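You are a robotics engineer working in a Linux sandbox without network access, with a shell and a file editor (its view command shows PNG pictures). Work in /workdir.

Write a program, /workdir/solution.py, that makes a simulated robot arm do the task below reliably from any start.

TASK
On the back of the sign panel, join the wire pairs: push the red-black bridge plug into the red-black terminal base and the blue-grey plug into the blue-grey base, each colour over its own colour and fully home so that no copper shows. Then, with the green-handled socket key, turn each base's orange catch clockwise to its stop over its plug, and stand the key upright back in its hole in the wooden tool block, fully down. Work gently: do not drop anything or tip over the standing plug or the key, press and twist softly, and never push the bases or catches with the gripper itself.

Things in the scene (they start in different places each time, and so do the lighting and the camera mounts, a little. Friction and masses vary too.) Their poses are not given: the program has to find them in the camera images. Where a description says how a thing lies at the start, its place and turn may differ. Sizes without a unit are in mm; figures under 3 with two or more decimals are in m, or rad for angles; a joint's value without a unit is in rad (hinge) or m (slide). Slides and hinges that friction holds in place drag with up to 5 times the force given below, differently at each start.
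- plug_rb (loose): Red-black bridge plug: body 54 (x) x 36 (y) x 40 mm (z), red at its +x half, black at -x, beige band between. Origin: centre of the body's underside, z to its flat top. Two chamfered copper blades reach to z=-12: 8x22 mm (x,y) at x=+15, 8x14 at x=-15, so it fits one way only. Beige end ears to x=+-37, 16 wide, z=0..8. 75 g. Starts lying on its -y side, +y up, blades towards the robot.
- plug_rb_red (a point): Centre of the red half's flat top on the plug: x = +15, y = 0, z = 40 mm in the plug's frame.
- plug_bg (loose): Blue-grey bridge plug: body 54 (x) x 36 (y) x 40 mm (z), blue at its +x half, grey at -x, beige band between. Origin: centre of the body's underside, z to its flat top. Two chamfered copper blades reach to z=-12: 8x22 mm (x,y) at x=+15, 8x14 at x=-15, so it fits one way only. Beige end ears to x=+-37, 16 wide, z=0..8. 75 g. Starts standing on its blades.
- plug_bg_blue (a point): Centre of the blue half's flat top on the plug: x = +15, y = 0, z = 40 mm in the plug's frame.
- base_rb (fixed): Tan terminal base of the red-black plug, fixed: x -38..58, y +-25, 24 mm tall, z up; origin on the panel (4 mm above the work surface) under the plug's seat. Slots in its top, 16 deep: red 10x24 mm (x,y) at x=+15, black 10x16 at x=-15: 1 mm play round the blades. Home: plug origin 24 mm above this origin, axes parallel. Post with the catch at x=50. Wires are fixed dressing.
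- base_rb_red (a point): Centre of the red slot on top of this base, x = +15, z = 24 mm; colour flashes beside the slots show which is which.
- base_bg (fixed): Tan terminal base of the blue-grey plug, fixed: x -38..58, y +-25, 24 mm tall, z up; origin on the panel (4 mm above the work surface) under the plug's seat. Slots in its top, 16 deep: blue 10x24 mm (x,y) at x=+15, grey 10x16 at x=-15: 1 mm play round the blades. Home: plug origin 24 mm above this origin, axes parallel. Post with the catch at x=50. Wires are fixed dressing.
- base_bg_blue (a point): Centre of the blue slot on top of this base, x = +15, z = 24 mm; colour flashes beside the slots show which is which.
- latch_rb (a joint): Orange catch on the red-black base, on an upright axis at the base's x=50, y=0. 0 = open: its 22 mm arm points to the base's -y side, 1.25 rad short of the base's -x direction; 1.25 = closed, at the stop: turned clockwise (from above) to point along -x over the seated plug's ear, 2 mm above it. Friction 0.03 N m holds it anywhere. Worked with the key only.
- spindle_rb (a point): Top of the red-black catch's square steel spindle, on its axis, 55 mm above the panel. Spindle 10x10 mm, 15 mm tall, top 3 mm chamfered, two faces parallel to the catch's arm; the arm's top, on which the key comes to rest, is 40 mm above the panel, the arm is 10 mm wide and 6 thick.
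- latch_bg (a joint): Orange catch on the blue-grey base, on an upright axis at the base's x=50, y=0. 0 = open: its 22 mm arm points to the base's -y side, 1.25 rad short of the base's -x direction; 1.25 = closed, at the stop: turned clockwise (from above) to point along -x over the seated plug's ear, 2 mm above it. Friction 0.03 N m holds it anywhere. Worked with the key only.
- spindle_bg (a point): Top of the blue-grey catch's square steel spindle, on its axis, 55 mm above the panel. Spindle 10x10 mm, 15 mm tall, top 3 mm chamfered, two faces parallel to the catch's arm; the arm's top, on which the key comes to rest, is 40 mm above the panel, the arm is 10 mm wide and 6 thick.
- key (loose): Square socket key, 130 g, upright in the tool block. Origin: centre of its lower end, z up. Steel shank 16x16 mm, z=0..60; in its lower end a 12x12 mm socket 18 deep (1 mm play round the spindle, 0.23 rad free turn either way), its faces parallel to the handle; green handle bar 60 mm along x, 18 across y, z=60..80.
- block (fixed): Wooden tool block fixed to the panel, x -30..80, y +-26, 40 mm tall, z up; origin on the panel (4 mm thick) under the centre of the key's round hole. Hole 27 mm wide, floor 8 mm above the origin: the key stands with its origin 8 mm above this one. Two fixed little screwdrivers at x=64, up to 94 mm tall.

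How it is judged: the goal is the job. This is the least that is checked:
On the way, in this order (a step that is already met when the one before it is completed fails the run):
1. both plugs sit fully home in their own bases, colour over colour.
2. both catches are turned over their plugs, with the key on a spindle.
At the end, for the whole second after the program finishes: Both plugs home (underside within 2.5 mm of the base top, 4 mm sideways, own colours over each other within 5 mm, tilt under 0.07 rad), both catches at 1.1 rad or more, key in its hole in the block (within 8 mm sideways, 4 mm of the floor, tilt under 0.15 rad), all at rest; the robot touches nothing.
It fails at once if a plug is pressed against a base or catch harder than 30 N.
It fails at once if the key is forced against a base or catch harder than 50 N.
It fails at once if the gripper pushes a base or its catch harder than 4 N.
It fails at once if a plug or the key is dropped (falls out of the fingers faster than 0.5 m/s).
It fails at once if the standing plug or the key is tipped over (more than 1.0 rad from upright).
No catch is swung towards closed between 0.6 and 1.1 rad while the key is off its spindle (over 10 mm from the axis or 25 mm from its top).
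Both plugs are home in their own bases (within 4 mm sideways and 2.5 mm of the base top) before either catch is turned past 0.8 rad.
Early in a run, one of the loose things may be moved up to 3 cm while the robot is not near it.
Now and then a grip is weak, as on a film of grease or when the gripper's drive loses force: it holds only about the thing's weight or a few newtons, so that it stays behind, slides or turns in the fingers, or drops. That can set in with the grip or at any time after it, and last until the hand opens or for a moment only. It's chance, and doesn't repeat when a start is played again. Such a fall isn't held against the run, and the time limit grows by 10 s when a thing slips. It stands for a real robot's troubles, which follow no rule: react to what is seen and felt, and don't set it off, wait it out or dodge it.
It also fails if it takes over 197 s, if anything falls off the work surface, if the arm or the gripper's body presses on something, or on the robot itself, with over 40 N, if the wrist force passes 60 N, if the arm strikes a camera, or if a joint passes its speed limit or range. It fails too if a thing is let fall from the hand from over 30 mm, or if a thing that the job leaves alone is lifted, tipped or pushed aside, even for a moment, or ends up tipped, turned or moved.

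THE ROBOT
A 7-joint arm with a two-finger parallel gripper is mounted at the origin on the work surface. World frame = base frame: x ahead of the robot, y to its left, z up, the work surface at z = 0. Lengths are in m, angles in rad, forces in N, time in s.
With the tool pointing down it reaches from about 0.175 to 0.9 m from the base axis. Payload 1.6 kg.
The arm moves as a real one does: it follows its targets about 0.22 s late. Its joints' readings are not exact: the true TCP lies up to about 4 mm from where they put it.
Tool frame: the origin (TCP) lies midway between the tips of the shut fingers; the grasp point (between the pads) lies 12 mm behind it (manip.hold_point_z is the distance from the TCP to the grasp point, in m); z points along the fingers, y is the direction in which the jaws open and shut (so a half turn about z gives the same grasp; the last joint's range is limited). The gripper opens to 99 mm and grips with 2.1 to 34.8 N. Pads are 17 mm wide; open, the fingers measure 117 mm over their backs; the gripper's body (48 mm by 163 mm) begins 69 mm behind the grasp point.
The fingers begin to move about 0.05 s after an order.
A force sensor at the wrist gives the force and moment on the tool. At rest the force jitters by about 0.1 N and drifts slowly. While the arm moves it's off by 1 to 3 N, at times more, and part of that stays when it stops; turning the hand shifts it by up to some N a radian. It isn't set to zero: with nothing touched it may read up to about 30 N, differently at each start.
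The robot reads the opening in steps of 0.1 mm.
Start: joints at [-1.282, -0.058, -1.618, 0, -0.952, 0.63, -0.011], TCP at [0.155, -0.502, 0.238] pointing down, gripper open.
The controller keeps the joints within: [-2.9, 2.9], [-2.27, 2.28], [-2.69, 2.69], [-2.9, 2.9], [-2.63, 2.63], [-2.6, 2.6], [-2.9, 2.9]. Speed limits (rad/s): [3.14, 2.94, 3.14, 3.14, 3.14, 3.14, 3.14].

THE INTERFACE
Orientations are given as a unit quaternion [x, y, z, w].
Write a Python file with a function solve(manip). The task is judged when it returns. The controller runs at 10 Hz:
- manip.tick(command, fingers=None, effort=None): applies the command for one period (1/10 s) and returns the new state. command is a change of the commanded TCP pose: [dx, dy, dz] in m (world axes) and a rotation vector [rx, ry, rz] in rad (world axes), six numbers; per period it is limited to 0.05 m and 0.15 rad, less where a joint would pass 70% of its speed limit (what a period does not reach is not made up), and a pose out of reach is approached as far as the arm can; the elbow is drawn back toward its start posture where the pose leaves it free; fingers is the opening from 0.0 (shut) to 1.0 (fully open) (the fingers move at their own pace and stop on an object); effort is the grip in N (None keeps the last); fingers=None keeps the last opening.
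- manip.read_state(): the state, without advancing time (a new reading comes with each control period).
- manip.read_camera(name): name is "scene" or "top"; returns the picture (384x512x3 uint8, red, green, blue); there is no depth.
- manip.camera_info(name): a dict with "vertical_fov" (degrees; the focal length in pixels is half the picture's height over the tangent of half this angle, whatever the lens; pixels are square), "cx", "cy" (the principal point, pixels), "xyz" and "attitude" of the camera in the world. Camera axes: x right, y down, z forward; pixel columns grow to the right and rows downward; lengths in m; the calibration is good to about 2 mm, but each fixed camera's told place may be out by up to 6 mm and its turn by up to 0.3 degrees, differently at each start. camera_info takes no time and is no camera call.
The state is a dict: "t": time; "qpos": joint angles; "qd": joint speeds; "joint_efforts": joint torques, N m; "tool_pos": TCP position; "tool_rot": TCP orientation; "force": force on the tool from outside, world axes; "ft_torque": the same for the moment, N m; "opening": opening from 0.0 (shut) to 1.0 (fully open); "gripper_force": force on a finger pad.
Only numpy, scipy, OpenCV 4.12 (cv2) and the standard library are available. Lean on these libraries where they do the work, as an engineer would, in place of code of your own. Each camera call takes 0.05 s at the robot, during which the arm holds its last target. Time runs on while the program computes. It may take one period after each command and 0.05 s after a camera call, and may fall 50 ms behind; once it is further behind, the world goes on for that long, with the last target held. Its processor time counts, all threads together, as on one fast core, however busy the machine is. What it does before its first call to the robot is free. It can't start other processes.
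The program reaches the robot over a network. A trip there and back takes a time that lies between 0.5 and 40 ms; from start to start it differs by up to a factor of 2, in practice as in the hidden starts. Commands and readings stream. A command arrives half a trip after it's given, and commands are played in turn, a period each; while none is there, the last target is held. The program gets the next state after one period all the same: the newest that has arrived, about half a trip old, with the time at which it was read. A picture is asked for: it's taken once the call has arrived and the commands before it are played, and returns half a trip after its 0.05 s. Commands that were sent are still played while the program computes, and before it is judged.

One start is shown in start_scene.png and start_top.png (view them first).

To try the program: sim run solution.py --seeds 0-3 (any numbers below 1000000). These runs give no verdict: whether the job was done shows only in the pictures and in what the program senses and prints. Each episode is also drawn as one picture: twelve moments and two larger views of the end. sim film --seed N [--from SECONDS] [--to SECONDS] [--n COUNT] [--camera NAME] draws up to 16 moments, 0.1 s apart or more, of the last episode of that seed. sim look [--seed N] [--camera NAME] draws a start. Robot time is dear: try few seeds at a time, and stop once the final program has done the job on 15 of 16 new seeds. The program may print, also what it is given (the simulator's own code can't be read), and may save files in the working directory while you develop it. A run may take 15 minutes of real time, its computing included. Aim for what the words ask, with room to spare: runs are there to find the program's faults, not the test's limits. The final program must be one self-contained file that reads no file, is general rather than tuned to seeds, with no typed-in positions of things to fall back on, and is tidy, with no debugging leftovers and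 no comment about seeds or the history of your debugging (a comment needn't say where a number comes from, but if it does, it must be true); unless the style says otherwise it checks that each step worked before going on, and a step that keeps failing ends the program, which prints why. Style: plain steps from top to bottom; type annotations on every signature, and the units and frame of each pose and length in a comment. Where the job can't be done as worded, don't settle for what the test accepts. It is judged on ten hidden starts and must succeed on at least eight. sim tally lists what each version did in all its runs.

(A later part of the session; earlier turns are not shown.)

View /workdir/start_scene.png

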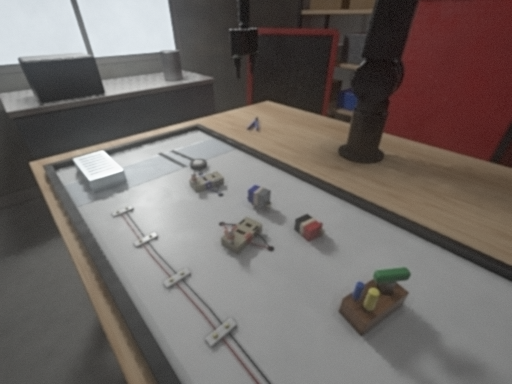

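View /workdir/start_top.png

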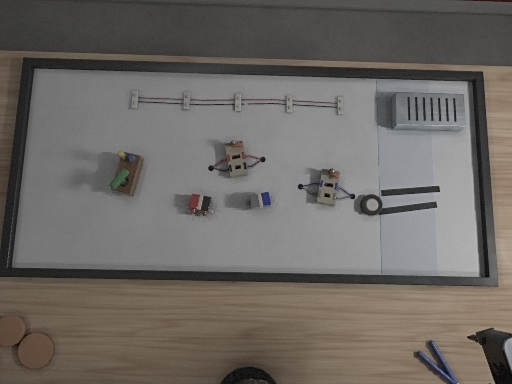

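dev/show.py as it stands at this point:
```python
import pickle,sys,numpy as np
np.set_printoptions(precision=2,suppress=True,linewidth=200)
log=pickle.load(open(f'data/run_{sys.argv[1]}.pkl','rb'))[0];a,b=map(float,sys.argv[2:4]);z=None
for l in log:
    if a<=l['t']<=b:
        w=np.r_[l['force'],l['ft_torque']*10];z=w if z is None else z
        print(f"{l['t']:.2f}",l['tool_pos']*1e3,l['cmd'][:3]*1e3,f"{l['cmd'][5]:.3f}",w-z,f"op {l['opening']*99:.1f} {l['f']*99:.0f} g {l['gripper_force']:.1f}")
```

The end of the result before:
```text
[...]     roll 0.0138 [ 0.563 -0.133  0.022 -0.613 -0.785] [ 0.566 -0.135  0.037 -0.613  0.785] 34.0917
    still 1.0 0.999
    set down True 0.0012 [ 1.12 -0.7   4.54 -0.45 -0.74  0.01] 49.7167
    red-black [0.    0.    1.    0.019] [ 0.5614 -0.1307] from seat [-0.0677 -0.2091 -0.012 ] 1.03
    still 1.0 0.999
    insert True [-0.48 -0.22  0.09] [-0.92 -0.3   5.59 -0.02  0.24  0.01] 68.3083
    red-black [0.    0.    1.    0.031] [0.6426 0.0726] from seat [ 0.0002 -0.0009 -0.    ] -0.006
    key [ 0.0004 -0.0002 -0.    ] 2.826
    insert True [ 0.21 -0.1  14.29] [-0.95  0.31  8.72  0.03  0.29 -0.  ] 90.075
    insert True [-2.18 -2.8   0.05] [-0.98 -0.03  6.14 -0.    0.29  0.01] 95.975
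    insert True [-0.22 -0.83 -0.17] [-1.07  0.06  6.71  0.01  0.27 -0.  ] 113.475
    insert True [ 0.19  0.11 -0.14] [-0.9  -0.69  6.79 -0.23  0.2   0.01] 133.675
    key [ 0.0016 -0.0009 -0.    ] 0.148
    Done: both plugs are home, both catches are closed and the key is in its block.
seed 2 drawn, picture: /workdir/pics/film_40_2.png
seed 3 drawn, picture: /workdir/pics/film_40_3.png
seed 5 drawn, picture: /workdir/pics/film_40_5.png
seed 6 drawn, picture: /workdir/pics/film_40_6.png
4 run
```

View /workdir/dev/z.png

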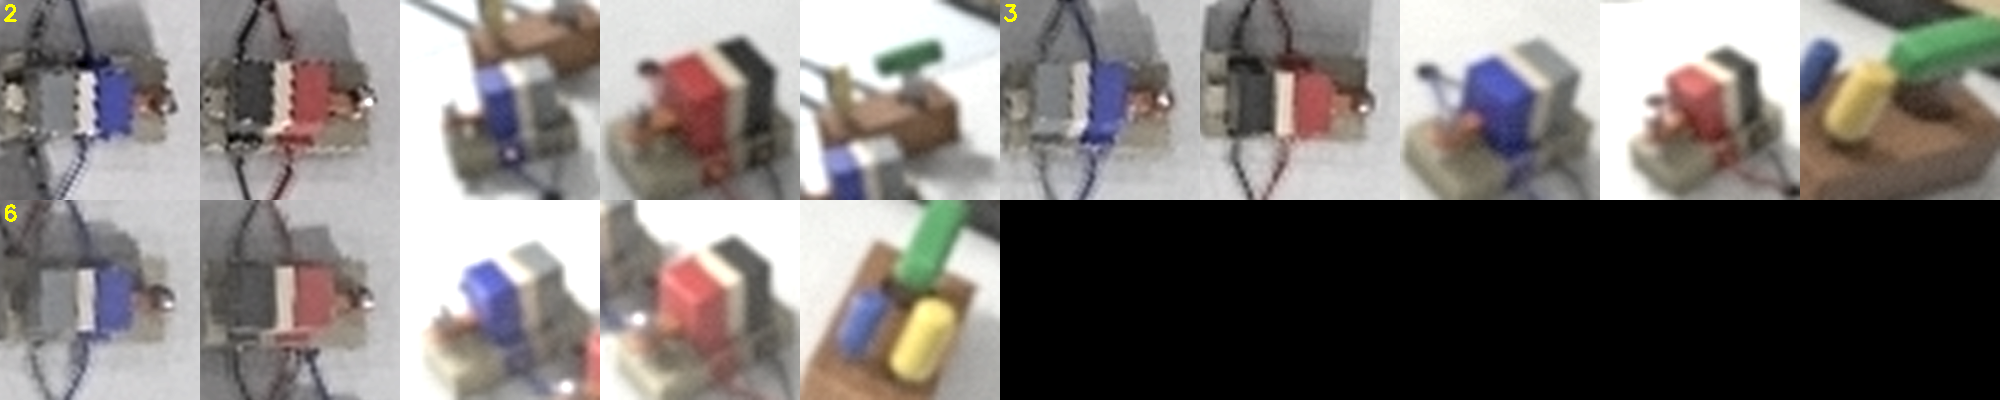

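```bash
cd /workdir; awk '/^seed 5: st/,/^seed 6: ran/' dev/out_2,3,5,6.txt | grep -E "turn|insert|key" | cut -c1-90 | sed -n '4,78p'; python3 dev/show.py 123466 75.5 82.5;  python3 dev/show.py 124813 77 83 | cut -c1-140
```

```text
    insert True [-0.4   0.58  0.05] [-0.89 -0.3   6.12 -0.04  0.26 -0.01] 110.45
    turn 1.57 1.57 [-0.089 -0.232  0.098 -0.011  0.02  -0.001] 17.8
    turn 1.525 1.569 [-0.143 -0.538  0.11  -0.016  0.035  0.001] 17.8
    turn 1.48 1.555 [-0.545 -0.552  0.556 -0.016  0.09  -0.001] 17.8
    turn 1.435 1.525 [-0.629  0.016  1.195 -0.04   0.137  0.014] 17.8
    turn 1.39 1.487 [-1.082 -0.533  0.425 -0.11   0.153  0.016] 17.8
    turn 1.345 1.445 [-0.561 -1.007  1.514 -0.169  0.17   0.031] 17.8
    turn 1.3 1.402 [ 0.043  0.109  1.063 -0.005  0.091  0.049] 17.8
    turn 1.255 1.357 [0.291 0.39  0.762 0.142 0.006 0.067] 17.8
    turn 1.21 1.312 [ 0.495  0.281 -0.288  0.188 -0.082  0.086] 17.8
    turn 1.165 1.267 [ 0.445 -0.076  1.374  0.039 -0.211  0.097] 17.8
    turn 1.12 1.222 [ 1.789 -0.831  0.505 -0.122 -0.311  0.119] 17.8
    turn 1.075 1.178 [ 2.127 -1.019 -0.422 -0.249 -0.373  0.151] 17.8
    turn 1.03 1.133 [ 1.2   -1.892 -0.044 -0.278 -0.401  0.231] 17.8
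    turn 0.985 1.088 [ 2.023 -1.46  -0.56  -0.298 -0.41   0.254] 17.8
    turn 0.94 1.043 [ 1.922 -1.879 -0.508 -0.326 -0.435  0.277] 17.8
    turn 0.895 0.998 [ 2.088 -2.002 -0.387 -0.343 -0.437  0.299] 17.8
    turn 0.85 0.953 [ 8.650e-01 -2.883e+00  2.000e-03 -3.830e-01 -4.390e-01  3.180e-01] 17
    turn 0.805 0.908 [ 1.735 -2.514 -0.2   -0.405 -0.436  0.347] 17.8
    turn 0.76 0.863 [ 2.206 -2.503  0.384 -0.427 -0.442  0.376] 17.8
    turn 0.715 0.818 [ 2.232 -2.703 -0.448 -0.463 -0.422  0.389] 17.8
    turn 0.67 0.774 [ 1.827 -3.074 -1.342 -0.483 -0.427  0.425] 17.8
    turn 0.625 0.729 [ 1.408 -1.757 -1.531 -0.454 -0.403  0.449] 17.8
    turn 0.58 0.684 [ 0.394 -2.066 -1.812 -0.427 -0.368  0.481] 17.8
    turn 0.535 0.639 [ 0.777 -2.341 -2.441 -0.445 -0.338  0.508] 17.8
    turn 0.49 0.594 [ 1.471 -2.733 -1.514 -0.478 -0.31   0.538] 17.8
    turn 0.445 0.549 [ 0.975 -2.467 -1.31  -0.497 -0.294  0.557] 17.8
    turn 0.4 0.504 [ 1.179 -2.826 -1.731 -0.501 -0.288  0.591] 17.8
    turn 0.355 0.459 [ 1.07  -2.061 -1.541 -0.501 -0.274  0.616] 17.8
    turn 0.31 0.414 [ 0.637 -2.317 -0.828 -0.493 -0.27   0.659] 17.8
    turn 0.265 0.369 [ 0.45  -2.637 -1.055 -0.491 -0.252  0.69 ] 17.8
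    turn 0.22 0.324 [ 0.893 -2.806 -1.366 -0.499 -0.237  0.716] 17.8
    turn 0.177 0.279 [ 0.268 -3.206 -0.688 -0.511 -0.239  0.756] 17.8
    turn 0.146 0.235 [ 0.78  -2.971 -0.97  -0.495 -0.23   0.791] 17.8
    turn 0.122 0.195 [ 0.542 -2.64  -1.252 -0.482 -0.223  0.809] 17.8
    turn 0.104 0.162 [ 1.062 -2.178 -0.978 -0.441 -0.208  0.837] 17.8
    turn 0.09 0.135 [-0.064 -2.786 -1.047 -0.369 -0.154  0.848] 17.8
    turn 0.078 0.114 [-0.    -1.543 -0.859 -0.291 -0.08   0.861] 17.8
    insert True [ 0.19 -0.1   0.05] [-1.28 -0.17  7.59 -0.04  0.3  -0.01] 125.65
    turn 1.57 1.57 [-0.064 -0.028  0.14   0.009  0.023 -0.004] 17.8
    turn 1.525 1.569 [ 0.081  0.141  0.021  0.019  0.027 -0.001] 17.8
    turn 1.48 1.555 [-0.456  0.629  0.328  0.074  0.023  0.01 ] 17.8
    turn 1.435 1.525 [-0.079  1.462  1.036  0.07  -0.052  0.036] 17.8
    turn 1.39 1.487 [ 0.066  0.446  1.004  0.063 -0.162  0.069] 17.8
    turn 1.345 1.445 [ 1.076 -0.183  0.438  0.014 -0.27   0.091] 17.8
    turn 1.3 1.402 [ 0.929 -0.936  0.322 -0.106 -0.251  0.134] 17.8
    turn 1.255 1.357 [-0.228 -1.033  1.037 -0.223 -0.235  0.159] 17.8
    turn 1.21 1.313 [ 0.594 -0.488 -0.107 -0.337 -0.222  0.203] 17.8
    turn 1.165 1.268 [ 0.919 -1.054  0.375 -0.363 -0.195  0.285] 17.8
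    turn 1.12 1.223 [ 0.743 -1.293  0.33  -0.382 -0.141  0.354] 17.8
    The key: the catch jammed 1.22 rad short of its stop. Looking again.
    insert True [ 0.53 -0.05  0.03] [-0.74 -0.72  6.93 -0.22  0.27  0.  ] 141.05
    key [ 0.0005 -0.0008 -0.    ] 0.059
    insert True [0.24 0.02 0.03] [-1.25  0.15  7.63 -0.04  0.31 -0.  ] 160.4333
    turn 1.543 1.543 [ 0.041  0.13  -0.045 -0.002  0.006 -0.003] 17.8
    turn 1.498 1.542 [ 0.062  0.241 -0.405  0.008 -0.005  0.002] 17.8
    turn 1.453 1.528 [ 0.164  0.281  0.229  0.104 -0.007  0.007] 17.8
    turn 1.408 1.498 [-0.194  0.677  0.557  0.169  0.005  0.045] 17.8
    turn 1.363 1.46 [ 0.746  0.319  0.049  0.127 -0.116  0.079] 17.8
    turn 1.318 1.418 [-0.216 -0.254  0.336 -0.012 -0.177  0.115] 17.8
    turn 1.273 1.375 [-0.268  0.203  1.476 -0.202 -0.148  0.148] 17.8
    turn 1.228 1.33 [-0.151 -0.865  0.733 -0.339 -0.143  0.181] 17.8
    turn 1.183 1.286 [ 0.734 -2.729  0.419 -0.48  -0.111  0.203] 17.8
    turn 1.138 1.241 [ 0.289 -2.841  0.042 -0.572 -0.061  0.241] 17.8
    turn 1.093 1.196 [ 0.615 -3.072  0.392 -0.609 -0.024  0.334] 17.8
    turn 1.048 1.152 [ 0.399 -2.642 -0.123 -0.622  0.01   0.39 ] 17.8
    The key: the catch jammed 1.15 rad short of its stop. Looking again.
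    insert True [0.25 0.11 0.01] [-0.61 -1.19  7.33 -0.29  0.23  0.01] 175.8333
    key [-0.0001 -0.0008 -0.    ] 0.063
    insert True [ 0.3  -0.27  0.04] [-0.79  0.18  6.84  0.01  0.19 -0.  ] 195.2667
    turn 1.472 1.472 [-0.18  -0.051  0.099  0.006  0.017  0.   ] 17.8
    turn 1.427 1.471 [-0.327  0.02   0.241  0.011  0.033 -0.001] 17.8
    turn 1.382 1.456 [0.354 0.578 0.417 0.125 0.047 0.017] 17.8
    turn 1.337 1.427 [-0.029  0.858  0.652  0.187  0.061  0.05 ] 17.8
    turn 1.292 1.389 [ 0.892  0.389  0.228  0.138 -0.059  0.076] 17.8
75.58 [361.88 218.19 139.9 ] [ 9.97 14.27  0.  ] 0.132 [0. 0. 0. 0. 0. 0.] op 34.0 34 g 0.0
75.67 [372.03 232.82 139.81] [ 9.64 13.81  0.  ] 0.128 [ 0.32  1.75  0.11 -0.08 -0.01 -0.87] op 34.0 34 g 0.0
75.78 [381.97 247.15 139.72] [ 9.23 13.22  0.  ] 0.122 [-1.44  2.35 -2.08 -0.16 -0.02 -1.49] op 34.0 34 g 0.0
75.88 [391.62 261.06 139.61] [ 8.74 12.52  0.  ] 0.116 [ 0.52  4.53  1.21 -0.26 -0.04 -2.15] op 34.0 34 g 0.0
75.97 [400.89 274.42 139.5 ] [ 8.17 11.69  0.  ] 0.108 [ 1.2   4.05 -0.43 -0.3   0.04 -2.69] op 34.0 34 g 0.0
76.08 [409.68 287.11 139.39] [ 7.52 10.77  0.  ] 0.100 [-0.76  3.25  0.57 -0.39 -0.02 -3.11] op 34.0 34 g 0.0
76.17 [417.93 299.01 139.27] [6.8  9.74 0.  ] 0.090 [-0.95  2.45  1.46 -0.43 -0.02 -3.42] op 34.0 34 g 0.0
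76.28 [425.55 310.02 139.16] [6.03 8.63 0.  ] 0.080 [-0.67  0.84  0.46 -0.68 -0.07 -3.45] op 34.0 34 g 0.0
76.38 [432.49 320.03 139.05] [5.19 7.44 0.  ] 0.069 [ 1.12  4.44  0.84 -0.68 -0.07 -3.7 ] op 34.0 34 g 0.0
76.47 [438.66 328.95 138.95] [4.32 6.18 0.  ] 0.057 [ 2.07  3.99  0.05 -0.68 -0.04 -3.75] op 34.0 34 g 0.0
76.58 [444.03 336.7  138.85] [3.4  4.87 0.  ] 0.045 [ 0.38  2.02  0.35 -0.65 -0.12 -3.78] op 34.0 34 g 0.0
76.67 [448.53 343.22 138.77] [2.45 3.51 0.  ] 0.032 [ 0.73  2.12 -0.51 -0.75 -0.23 -3.84] op 34.0 34 g 0.0
76.78 [452.15 348.44 138.7 ] [1.48 2.12 0.  ] 0.020 [-0.1   2.8   0.83 -0.84 -0.18 -3.71] op 34.0 34 g 0.0
76.88 [454.82 352.31 138.65] [0.49 0.71 0.  ] 0.007 [ 0.92  2.43  0.45 -0.74 -0.24 -3.76] op 34.0 34 g 0.0
76.97 [456.48 354.62 138.79] [0. 0. 0.] -0.000 [ 0.85  2.37 -0.1  -0.82 -0.26 -3.71] op 34.0 34 g 0.0
77.08 [457.42 355.72 139.31] [0. 0. 0.] -0.000 [ 0.48  2.47  0.36 -0.88 -0.21 -3.66] op 34.0 34 g 0.0
77.17 [457.93 356.18 139.86] [ 0.    0.   -5.01] -0.000 [ 0.53  2.18  0.25 -0.93 -0.18 -3.67] op 34.0 34 g 0.0
77.28 [458.43 356.57 139.35] [  0.     0.   -12.09] -0.000 [ 0.04  2.06  0.32 -1.01 -0.1  -3.61] op 34.0 34 g 0.0
77.38 [459.26 357.21 134.74] [  0.     0.   -12.09] -0.000 [ 1.57  3.2   1.83 -0.81 -0.23 -3.65] op 34.0 34 g 0.0
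77.47 [458.76 356.84 124.82] [ 0.    0.   -5.01] -0.000 [ 0.64  3.19  0.83 -0.83 -0.19 -3.79] op 34.0 34 g 0.0
77.58 [457.78 356.09 114.38] [ 0.    0.   -1.33] -0.000 [-0.25  0.82 -0.41 -0.91 -0.14 -3.7 ] op 34.0 34 g 0.0
77.67 [457.55 355.92 108.04] [ 0.    0.   -3.79] -0.000 [ 0.74  2.77 -0.52 -0.96 -0.11 -3.84] op 34.0 34 g 0.0
77.78 [458.21 356.42 105.02] [ 0.    0.   -5.68] -0.000 [ 1.5   3.27  0.37 -0.85 -0.17 -3.74] op 34.0 34 g 0.0
77.88 [458.72 356.8  101.68] [ 0.   0.  -6.7] -0.000 [ 2.24  2.24  0.65 -0.88 -0.22 -3.63] op 34.0 34 g 0.0
77.97 [458.71 356.8   96.42] [ 0.   0.  -6.7] -0.000 [ 0.39  0.36  0.81 -0.89 -0.13 -3.65] op 34.0 34 g 0.0
78.08 [458.47 356.61  89.89] [ 0.    0.   -5.68] -0.000 [-0.19  2.57  0.24 -0.8  -0.19 -3.75] op 34.0 34 g 0.0
78.17 [458.23 356.48  83.31] [ 0.    0.   -3.79] -0.000 [ 0.6   1.47 -0.17 -0.82 -0.21 -3.72] op 34.0 34 g 0.0
78.28 [458.09 356.39  77.74] [ 0.    0.   -1.33] -0.000 [ 0.53  2.48  0.58 -0.95 -0.12 -3.66] op 34.0 34 g 0.0
78.38 [458.05 356.36  73.94] [0. 0. 0.] -0.000 [ 0.36  2.53  0.15 -0.9  -0.18 -3.72] op 34.0 34 g 0.0
78.47 [458.15 356.44  72.1 ] [0. 0. 0.] -0.000 [ 0.45  2.49  0.18 -0.89 -0.23 -3.68] op 34.0 34 g 0.0
78.58 [458.35 356.59  71.57] [0. 0. 0.] -0.000 [ 0.59  2.81  0.29 -0.86 -0.11 -3.71] op 34.0 34 g 0.0
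78.67 [458.46 356.67  71.44] [0. 0. 0.] -0.000 [ 0.62  2.48  0.44 -0.87 -0.2  -3.69] op 34.0 34 g 0.0
78.78 [458.45 356.66  71.28] [0. 0. 0.] -0.000 [ 0.64  2.64  0.28 -0.88 -0.1  -3.68] op 34.0 34 g 0.0
78.88 [458.39 356.62  71.1 ] [0. 0. 0.] -0.000 [ 0.39  2.42  0.55 -0.91 -0.12 -3.69] op 34.0 34 g 0.0
78.97 [458.35 356.59  70.97] [0. 0. 0.] -0.000 [ 0.79  2.58  0.64 -0.91 -0.12 -3.64] op 34.0 34 g 0.0
79.08 [458.33 356.57  70.91] [0. 0. 0.] -0.000 [ 0.55  2.55  0.5  -0.95 -0.16 -3.62] op 34.0 34 g 0.0
79.17 [458.32 356.56  70.88] [0. 0. 0.] -0.000 [ 0.63  2.51  0.48 -0.93 -0.19 -3.58] op 31.0 0 g 0.0
79.28 [458.35 356.59  70.87] [0. 0. 0.] -0.000 [ 0.36  1.85  1.27 -2.09  0.13 -3.68] op 17.9 0 g 5.0
79.38 [458.36 356.59  70.87] [0. 0. 0.] -0.000 [ 0.4   1.9   1.17 -2.07  0.13 -3.7 ] op 17.9 0 g 5.0
79.47 [458.35 356.58  70.87] [0. 0. 0.] -0.000 [ 0.36  1.81  1.17 -2.28  0.23 -3.65] op 17.8 0 g 33.0
79.58 [458.35 356.58  70.87] [0. 0. 0.] -0.000 [ 0.37  1.87  1.38 -2.26  0.18 -3.6 ] op 17.8 0 g 33.0
79.67 [458.35 356.58  70.87] [0. 0. 0.] -0.000 [ 0.54  1.74  1.14 -2.3   0.23 -3.63] op 17.8 0 g 33.0
79.78 [458.35 356.58  70.87] [0. 0. 0.] -0.000 [ 0.35  1.86  1.22 -2.34  0.21 -3.66] op 17.8 0 g 33.0
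79.88 [458.35 356.58  70.87] [0. 0. 0.] -0.000 [ 0.44  1.6   1.44 -2.31  0.2  -3.67] op 17.8 0 g 33.0
79.97 [458.36 356.58  70.87] [0. 0. 0.] -0.000 [ 0.47  1.65  1.43 -2.31  0.24 -3.61] op 17.8 0 g 33.0
80.08 [458.35 356.58  70.87] [0.  0.  0.5] -0.000 [ 0.37  1.87  1.68 -2.37  0.19 -3.62] op 17.8 0 g 33.0
80.17 [458.35 356.58  70.87] [0. 0. 1.] -0.000 [ 0.26  2.01  1.7  -2.36  0.25 -3.66] op 17.8 0 g 33.0
80.28 [458.33 356.56  70.88] [0.  0.  1.5] -0.000 [ 0.71  2.23  0.99 -1.55 -0.46 -3.69] op 17.8 0 g 33.0
80.38 [457.78 356.16  71.11] [0. 0. 2.] -0.000 [ 0.54  2.55 -1.23 -1.04 -0.06 -3.65] op 17.8 0 g 33.0
80.47 [457.65 356.06  72.51] [0.   0.02 2.  ] -0.000 [ 0.22  2.68 -1.65 -0.99 -0.17 -3.63] op 17.8 0 g 33.0
80.58 [458.06 356.37  74.9 ] [-0.01  0.03  2.  ] -0.000 [ 0.14  3.08 -1.31 -0.91 -0.24 -3.63] op 17.8 0 g 33.0
80.67 [458.29 356.55  77.26] [-0.01  0.06  2.  ] -0.000 [ 0.46  2.73 -1.26 -0.91 -0.29 -3.64] op 17.8 0 g 33.0
80.78 [458.33 356.58  79.35] [0.   0.03 2.  ] -0.000 [ 0.75  2.43 -1.65 -0.87 -0.26 -3.66] op 17.8 0 g 33.0
80.88 [458.34 356.58  81.33] [0.01 0.01 2.  ] -0.000 [ 0.62  2.53 -1.35 -0.91 -0.36 -3.66] op 17.8 0 g 33.0
80.97 [458.35 356.59  83.31] [0.   0.02 2.  ] -0.000 [ 0.35  2.75 -1.6  -0.92 -0.27 -3.74] op 17.8 0 g 33.0
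81.08 [458.37 356.6   85.31] [-0.    0.04  2.  ] -0.000 [ 0.92  2.25 -1.01 -0.81 -0.34 -3.67] op 17.8 0 g 33.0
81.17 [458.38 356.62  87.32] [0.01 0.01 2.  ] -0.000 [ 0.51  2.51 -1.59 -0.94 -0.34 -3.69] op 17.8 0 g 33.0
81.28 [458.35 356.69  89.32] [0.   0.02 2.  ] -0.000 [ 0.55  3.08 -1.53 -0.93 -0.32 -3.66] op 17.8 0 g 33.0
81.38 [458.34 356.74  91.32] [0.01 0.06 2.  ] -0.000 [ 0.47  2.45 -1.35 -0.91 -0.22 -3.71] op 17.8 0 g 33.0
81.47 [458.32 356.78  93.32] [0.   0.01 2.  ] -0.000 [ 0.83  2.29 -1.39 -0.81 -0.37 -3.68] op 17.8 0 g 33.0
81.58 [458.33 356.82  95.32] [0.01 0.01 2.  ] -0.000 [ 0.49  1.92 -1.25 -0.88 -0.29 -3.64] op 17.8 0 g 33.0
81.67 [458.33 356.84  97.32] [0. 0. 2.] -0.000 [ 0.3   1.95 -1.79 -0.91 -0.26 -3.63] op 17.8 0 g 33.0
81.78 [458.33 356.85  99.32] [0. 0. 2.] -0.000 [ 0.27  2.78 -1.91 -0.88 -0.24 -3.69] op 17.8 0 g 33.0
81.88 [458.33 356.86 101.32] [-0.01  0.04  2.  ] -0.000 [ 1.16  2.33 -1.71 -0.9  -0.25 -3.68] op 17.8 0 g 33.0
81.97 [458.32 356.86 103.34] [0.   0.   5.09] -0.000 [ 0.17  2.61 -1.34 -0.89 -0.29 -3.74] op 17.8 0 g 33.0
82.08 [458.11 356.72 106.05] [ 0.    0.   13.91] -0.000 [-0.06  2.95 -1.79 -0.78 -0.35 -3.74] op 17.8 0 g 33.0
82.17 [457.7  356.4  112.11] [ 0.  0. 19.] -0.000 [ 0.24  2.05 -2.39 -0.88 -0.31 -3.64] op 17.8 0 g 33.0
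82.28 [457.84 356.52 124.23] [ 0.  0. 19.] -0.000 [-0.92  0.87 -2.23 -0.91 -0.28 -3.68] op 17.8 0 g 33.0
82.38 [458.6  357.09 141.24] [ 0.    0.   13.91] -0.000 [-0.39  3.04 -3.86 -0.87 -0.22 -3.64] op 17.8 0 g 33.0
82.47 [459.31 357.64 158.69] [0.   0.   5.09] -0.000 [ 1.83  2.71 -1.67 -0.81 -0.2  -3.65] op 17.8 0 g 33.0
77.00 [387.79 313.84 140.29] [ 8.93 22.09  0.  ] 0.093 [0. 0. 0. 0. 0. 0.] op 34.0 34 g 0.0
77.10 [397.89 339.59 139.93] [ 7.54 18.66  0.  ] 0.078 [-0.29  0.8  -1.35  0.06 -0.03  0.02] op 34.0 34 g 0.0
77.20 [406.84 362.45 139.55] [ 6.02 14.89  0.  ] 0.062 [-3.17 -2.57 -2.52  0.06  0.02 -0.02] op 34.0 34 g 0.0
77.30 [414.48 382.   139.19] [ 4.38 10.84  0.  ] 0.045 [-1.54 -2.37 -0.6   0.15 -0.02 -0.01] op 34.0 34 g 0.0
77.40 [420.67 397.87 138.85] [2.66 6.58 0.  ] 0.028 [-2.15 -0.82 -1.51  0.14  0.02 -0.04] op 34.0 34 g 0.0
77.50 [425.3  409.78 138.56] [0.89 2.21 0.  ] 0.009 [-3.44 -2.74 -1.54  0.11  0.02 -0.02] op 34.0 34 g 0.0
77.60 [428.28 417.4  138.43] [0. 0. 0.] -0.000 [-1.7  -1.76 -1.52  0.12 -0.02 -0.05] op 34.0 34 g 0.0
77.70 [429.9  421.12 138.92] [0. 0. 0.] -0.000 [-2.28 -1.29 -1.94  0.04 -0.   -0.06] op 34.0 34 g 0.0
77.80 [430.79 422.69 139.84] [ 0.  0. -5.] -0.000 [-1.59 -1.59 -0.64 -0.11  0.08 -0.04] op 34.0 34 g 0.0
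77.90 [431.41 423.52 139.5 ] [  0.     0.   -12.08] -0.000 [-2.13 -1.98 -0.62 -0.23  0.23 -0.06] op 34.0 34 g 0.0
78.00 [432.41 424.6  135.17] [  0.     0.   -12.08] -0.000 [-1.94 -1.29 -0.54 -0.    0.02 -0.1 ] op 34.0 34 g 0.0
78.10 [432.09 424.38 125.24] [ 0.  0. -5.] -0.000 [-2.53 -2.08 -1.4  -0.11  0.04 -0.04] op 34.0 34 g 0.0
78.20 [431.18 423.56 114.58] [ 0.    0.   -1.33] -0.000 [-2.57 -2.09 -1.32 -0.16  0.07 -0.01] op 34.0 34 g 0.0
78.30 [430.95 423.38 108.09] [ 0.    0.   -3.79] -0.000 [-2.24 -2.11 -0.92 -0.18  0.08 -0.05] op 34.0 34 g 0.0
78.40 [431.53 423.98 105.05] [ 0.    0.   -5.68] -0.000 [-2.67 -1.96 -1.63 -0.14  0.05 -0.06] op 34.0 34 g 0.0
78.50 [431.98 424.47 101.74] [ 0.   0.  -6.7] -0.000 [-2.94 -1.93 -1.3  -0.1   0.08 -0.03] op 34.0 34 g 0.0
78.60 [431.97 424.47  96.49] [ 0.   0.  -6.7] -0.000 [-2.27 -1.26 -1.31 -0.19  0.06 -0.07] op 34.0 34 g 0.0
78.70 [431.76 424.26  89.93] [ 0.    0.   -5.68] -0.000 [-1.65 -2.91 -0.73 -0.09  0.16 -0.07] op 34.0 34 g 0.0
78.80 [431.56 424.07  83.34] [ 0.    0.   -3.79] -0.000 [-1.69 -1.84 -0.28 -0.09  0.14 -0.08] op 34.0 34 g 0.0
78.90 [431.45 423.96  77.76] [ 0.    0.   -1.33] -0.000 [-1.81 -2.84 -2.21 -0.09  0.1  -0.04] op 34.0 34 g 0.0
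79.00 [431.41 423.93  73.95] [0. 0. 0.] -0.000 [-2.05 -1.91 -0.29 -0.15  0.11 -0.02] op 34.0 34 g 0.0
79.10 [431.5  424.02  72.12] [0. 0. 0.] -0.000 [-2.09 -1.69 -0.99 -0.17  0.1  -0.02] op 34.0 34 g 0.0
79.20 [431.68 424.19  71.6 ] [0. 0. 0.] -0.000 [-1.92 -2.07 -1.19 -0.1   0.06 -0.07] op 34.0 34 g 0.0
79.30 [431.78 424.29  71.47] [0. 0. 0.] -0.000 [-1.91 -1.62 -1.09 -0.12  0.09 -0.05] op 34.0 34 g 0.0
79.40 [431.77 424.28  71.31] [0. 0. 0.] -0.000 [-2.07 -1.73 -0.93 -0.17  0.11 -0.08] op 34.0 34 g 0.0
79.50 [431.73 424.23  71.13] [0. 0. 0.] -0.000 [-1.97 -1.86 -0.82 -0.12  0.06 -0.06] op 34.0 34 g 0.0
79.60 [431.7  424.2   71.01] [0. 0. 0.] -0.000 [-1.95 -1.68 -0.81 -0.1   0.12 -0.06] op 34.0 34 g 0.0
79.70 [431.69 424.19  70.94] [0. 0. 0.] -0.000 [-1.96 -1.69 -0.89 -0.16  0.08 -0.05] op 34.0 34 g 0.0
79.80 [431.69 424.19  70.91] [0. 0. 0.] -0.000 [-1.9  -1.67 -0.79 -0.14  0.11 -0.05] op 31.0 0 g 0.0
79.90 [431.67 424.19  70.86] [0. 0. 0.] -0.000 [-2.36 -1.91 -0.82 -0.6   1.02 -0.08] op 18.0 0 g 5.0
80.00 [431.67 424.18  70.86] [0. 0. 0.] -0.000 [-2.49 -2.02 -0.65 -0.55  1.01 -0.01] op 18.0 0 g 5.0
80.10 [431.68 424.19  70.86] [0. 0. 0.] -0.000 [-1.91 -1.75 -0.87 -0.24  0.21 -0.06] op 17.8 0 g 33.0
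80.20 [431.68 424.19  70.86] [0. 0. 0.] -0.000 [-2.11 -1.69 -0.6  -0.27  0.22 -0.02] op 17.8 0 g 33.0
80.30 [431.68 424.19  70.86] [0. 0. 0.] -0.000 [-2.07 -1.77 -0.7  -0.25  0.32 -0.01] op 17.8 0 g 33.0
80.40 [431.69 424.19  70.86] [0. 0. 0.] -0.000 [-2.17 -1.72 -0.73 -0.26  0.3  -0.07] op 17.8 0 g 33.0
80.50 [431.68 424.2   70.86] [0. 0. 0.] -0.000 [-2.19 -1.77 -0.55 -0.42  0.48 -0.09] op 17.8 0 g 33.0
80.60 [431.68 424.2   70.85] [0. 0. 0.] -0.000 [-2.29 -1.86 -0.43 -0.46  0.63 -0.05] op 17.8 0 g 33.0
80.70 [431.68 424.19  70.85] [0.  0.  0.5] -0.000 [-2.28 -1.79 -0.13 -0.37  0.37 -0.02] op 17.8 0 g 33.0
80.80 [431.67 424.18  70.85] [0. 0. 1.] -0.000 [-2.05 -1.78 -0.11  0.05 -0.07 -0.08] op 17.8 0 g 33.0
80.90 [431.64 424.15  70.87] [0.  0.  1.5] -0.000 [-1.48 -1.19 -1.55  0.85 -1.04 -0.03] op 17.8 0 g 33.0
81.00 [431.06 423.59  71.12] [0.02 0.02 2.  ] -0.000 [-2.33 -1.72 -2.6  -0.24  0.1   0.01] op 17.8 0 g 33.0
81.10 [431.1  423.63  72.62] [0. 0. 2.] -0.000 [-2.34 -1.86 -2.62 -0.12  0.05 -0.04] op 17.8 0 g 33.0
81.20 [431.46 423.97  74.99] [0. 0. 2.] -0.000 [-1.92 -1.65 -2.79 -0.12  0.11 -0.1 ] op 17.8 0 g 33.0
81.30 [431.64 424.15  77.32] [0. 0. 2.] -0.000 [-1.74 -1.59 -3.38 -0.15  0.04 -0.09] op 17.8 0 g 33.0
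81.40 [431.66 424.17  79.39] [0. 0. 2.] -0.000 [-2.45 -1.89 -3.15 -0.11  0.04 -0.08] op 17.8 0 g 33.0
81.50 [431.65 424.16  81.37] [0. 0. 2.] -0.000 [-2.16 -1.41 -2.62 -0.13  0.05 -0.07] op 17.8 0 g 33.0
81.60 [431.65 424.16  83.34] [0. 0. 2.] -0.000 [-1.8  -2.09 -3.42 -0.1   0.08 -0.08] op 17.8 0 g 33.0
81.70 [431.66 424.17  85.34] [0. 0. 2.] -0.000 [-1.72 -1.52 -3.14 -0.2   0.11 -0.06] op 17.8 0 g 33.0
81.80 [431.66 424.17  87.35] [0. 0. 2.] -0.000 [-1.87 -1.75 -3.67 -0.04  0.09 -0.1 ] op 17.8 0 g 33.0
81.90 [431.66 424.17  89.35] [0. 0. 2.] -0.000 [-2.34 -1.57 -3.8  -0.12  0.08 -0.06] op 17.8 0 g 33.0
82.00 [431.66 424.17  91.35] [0. 0. 2.] -0.000 [-1.8  -1.59 -2.95 -0.15  0.04 -0.03] op 17.8 0 g 33.0
82.10 [431.66 424.17  93.35] [0. 0. 2.] -0.000 [-1.83 -1.44 -2.56 -0.12  0.14 -0.12] op 17.8 0 g 33.0
82.20 [431.66 424.17  95.35] [0. 0. 2.] -0.000 [-1.56 -2.13 -2.46 -0.13  0.07 -0.07] op 17.8 0 g 33.0
82.30 [431.66 424.17  97.35] [ 0.01 -0.01  2.  ] -0.000 [-1.97 -1.61 -2.49 -0.09  0.11 -0.06] op 17.8 0 g 33.0
82.40 [431.66 424.17  99.35] [0. 0. 2.] -0.000 [-1.93 -1.94 -2.73 -0.13  0.08 -0.01] op 17.8 0 g 33.0
82.50 [431.66 424.17 101.35] [0. 0. 2.] -0.000 [-2.03 -1.48 -2.91 -0.09  0.11 -0.05] op 17.8 0 g 33.0
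82.60 [431.66 424.18 103.35] [0. 0. 2.] -0.000 [-2.09 -2.46 -3.28 -0.15  0.13 -0.03] op 17.8 0 g 33.0
82.70 [431.65 424.17 105.37] [0.   0.   4.96] -0.000 [-2.97 -2.1  -3.14 -0.1   0.07 -0.11] op 17.8 0 g 33.0
82.80 [431.48 424.   108.04] [ 0.    0.   13.54] -0.000 [-2.71 -1.85 -3.16 -0.03  0.02 -0.07] op 17.8 0 g 33.0
82.90 [431.11 423.65 113.95] [ 0.   0.  18.5] -0.000 [-1.73 -2.2  -3.69 -0.13  0.07 -0.05] op 17.8 0 g 33.0
83.00 [431.23 423.76 125.75] [ 0.   0.  18.5] -0.000 [-0.66 -1.03 -3.25 -0.09  0.17 -0.07] op 17.8 0 g 33.0
```

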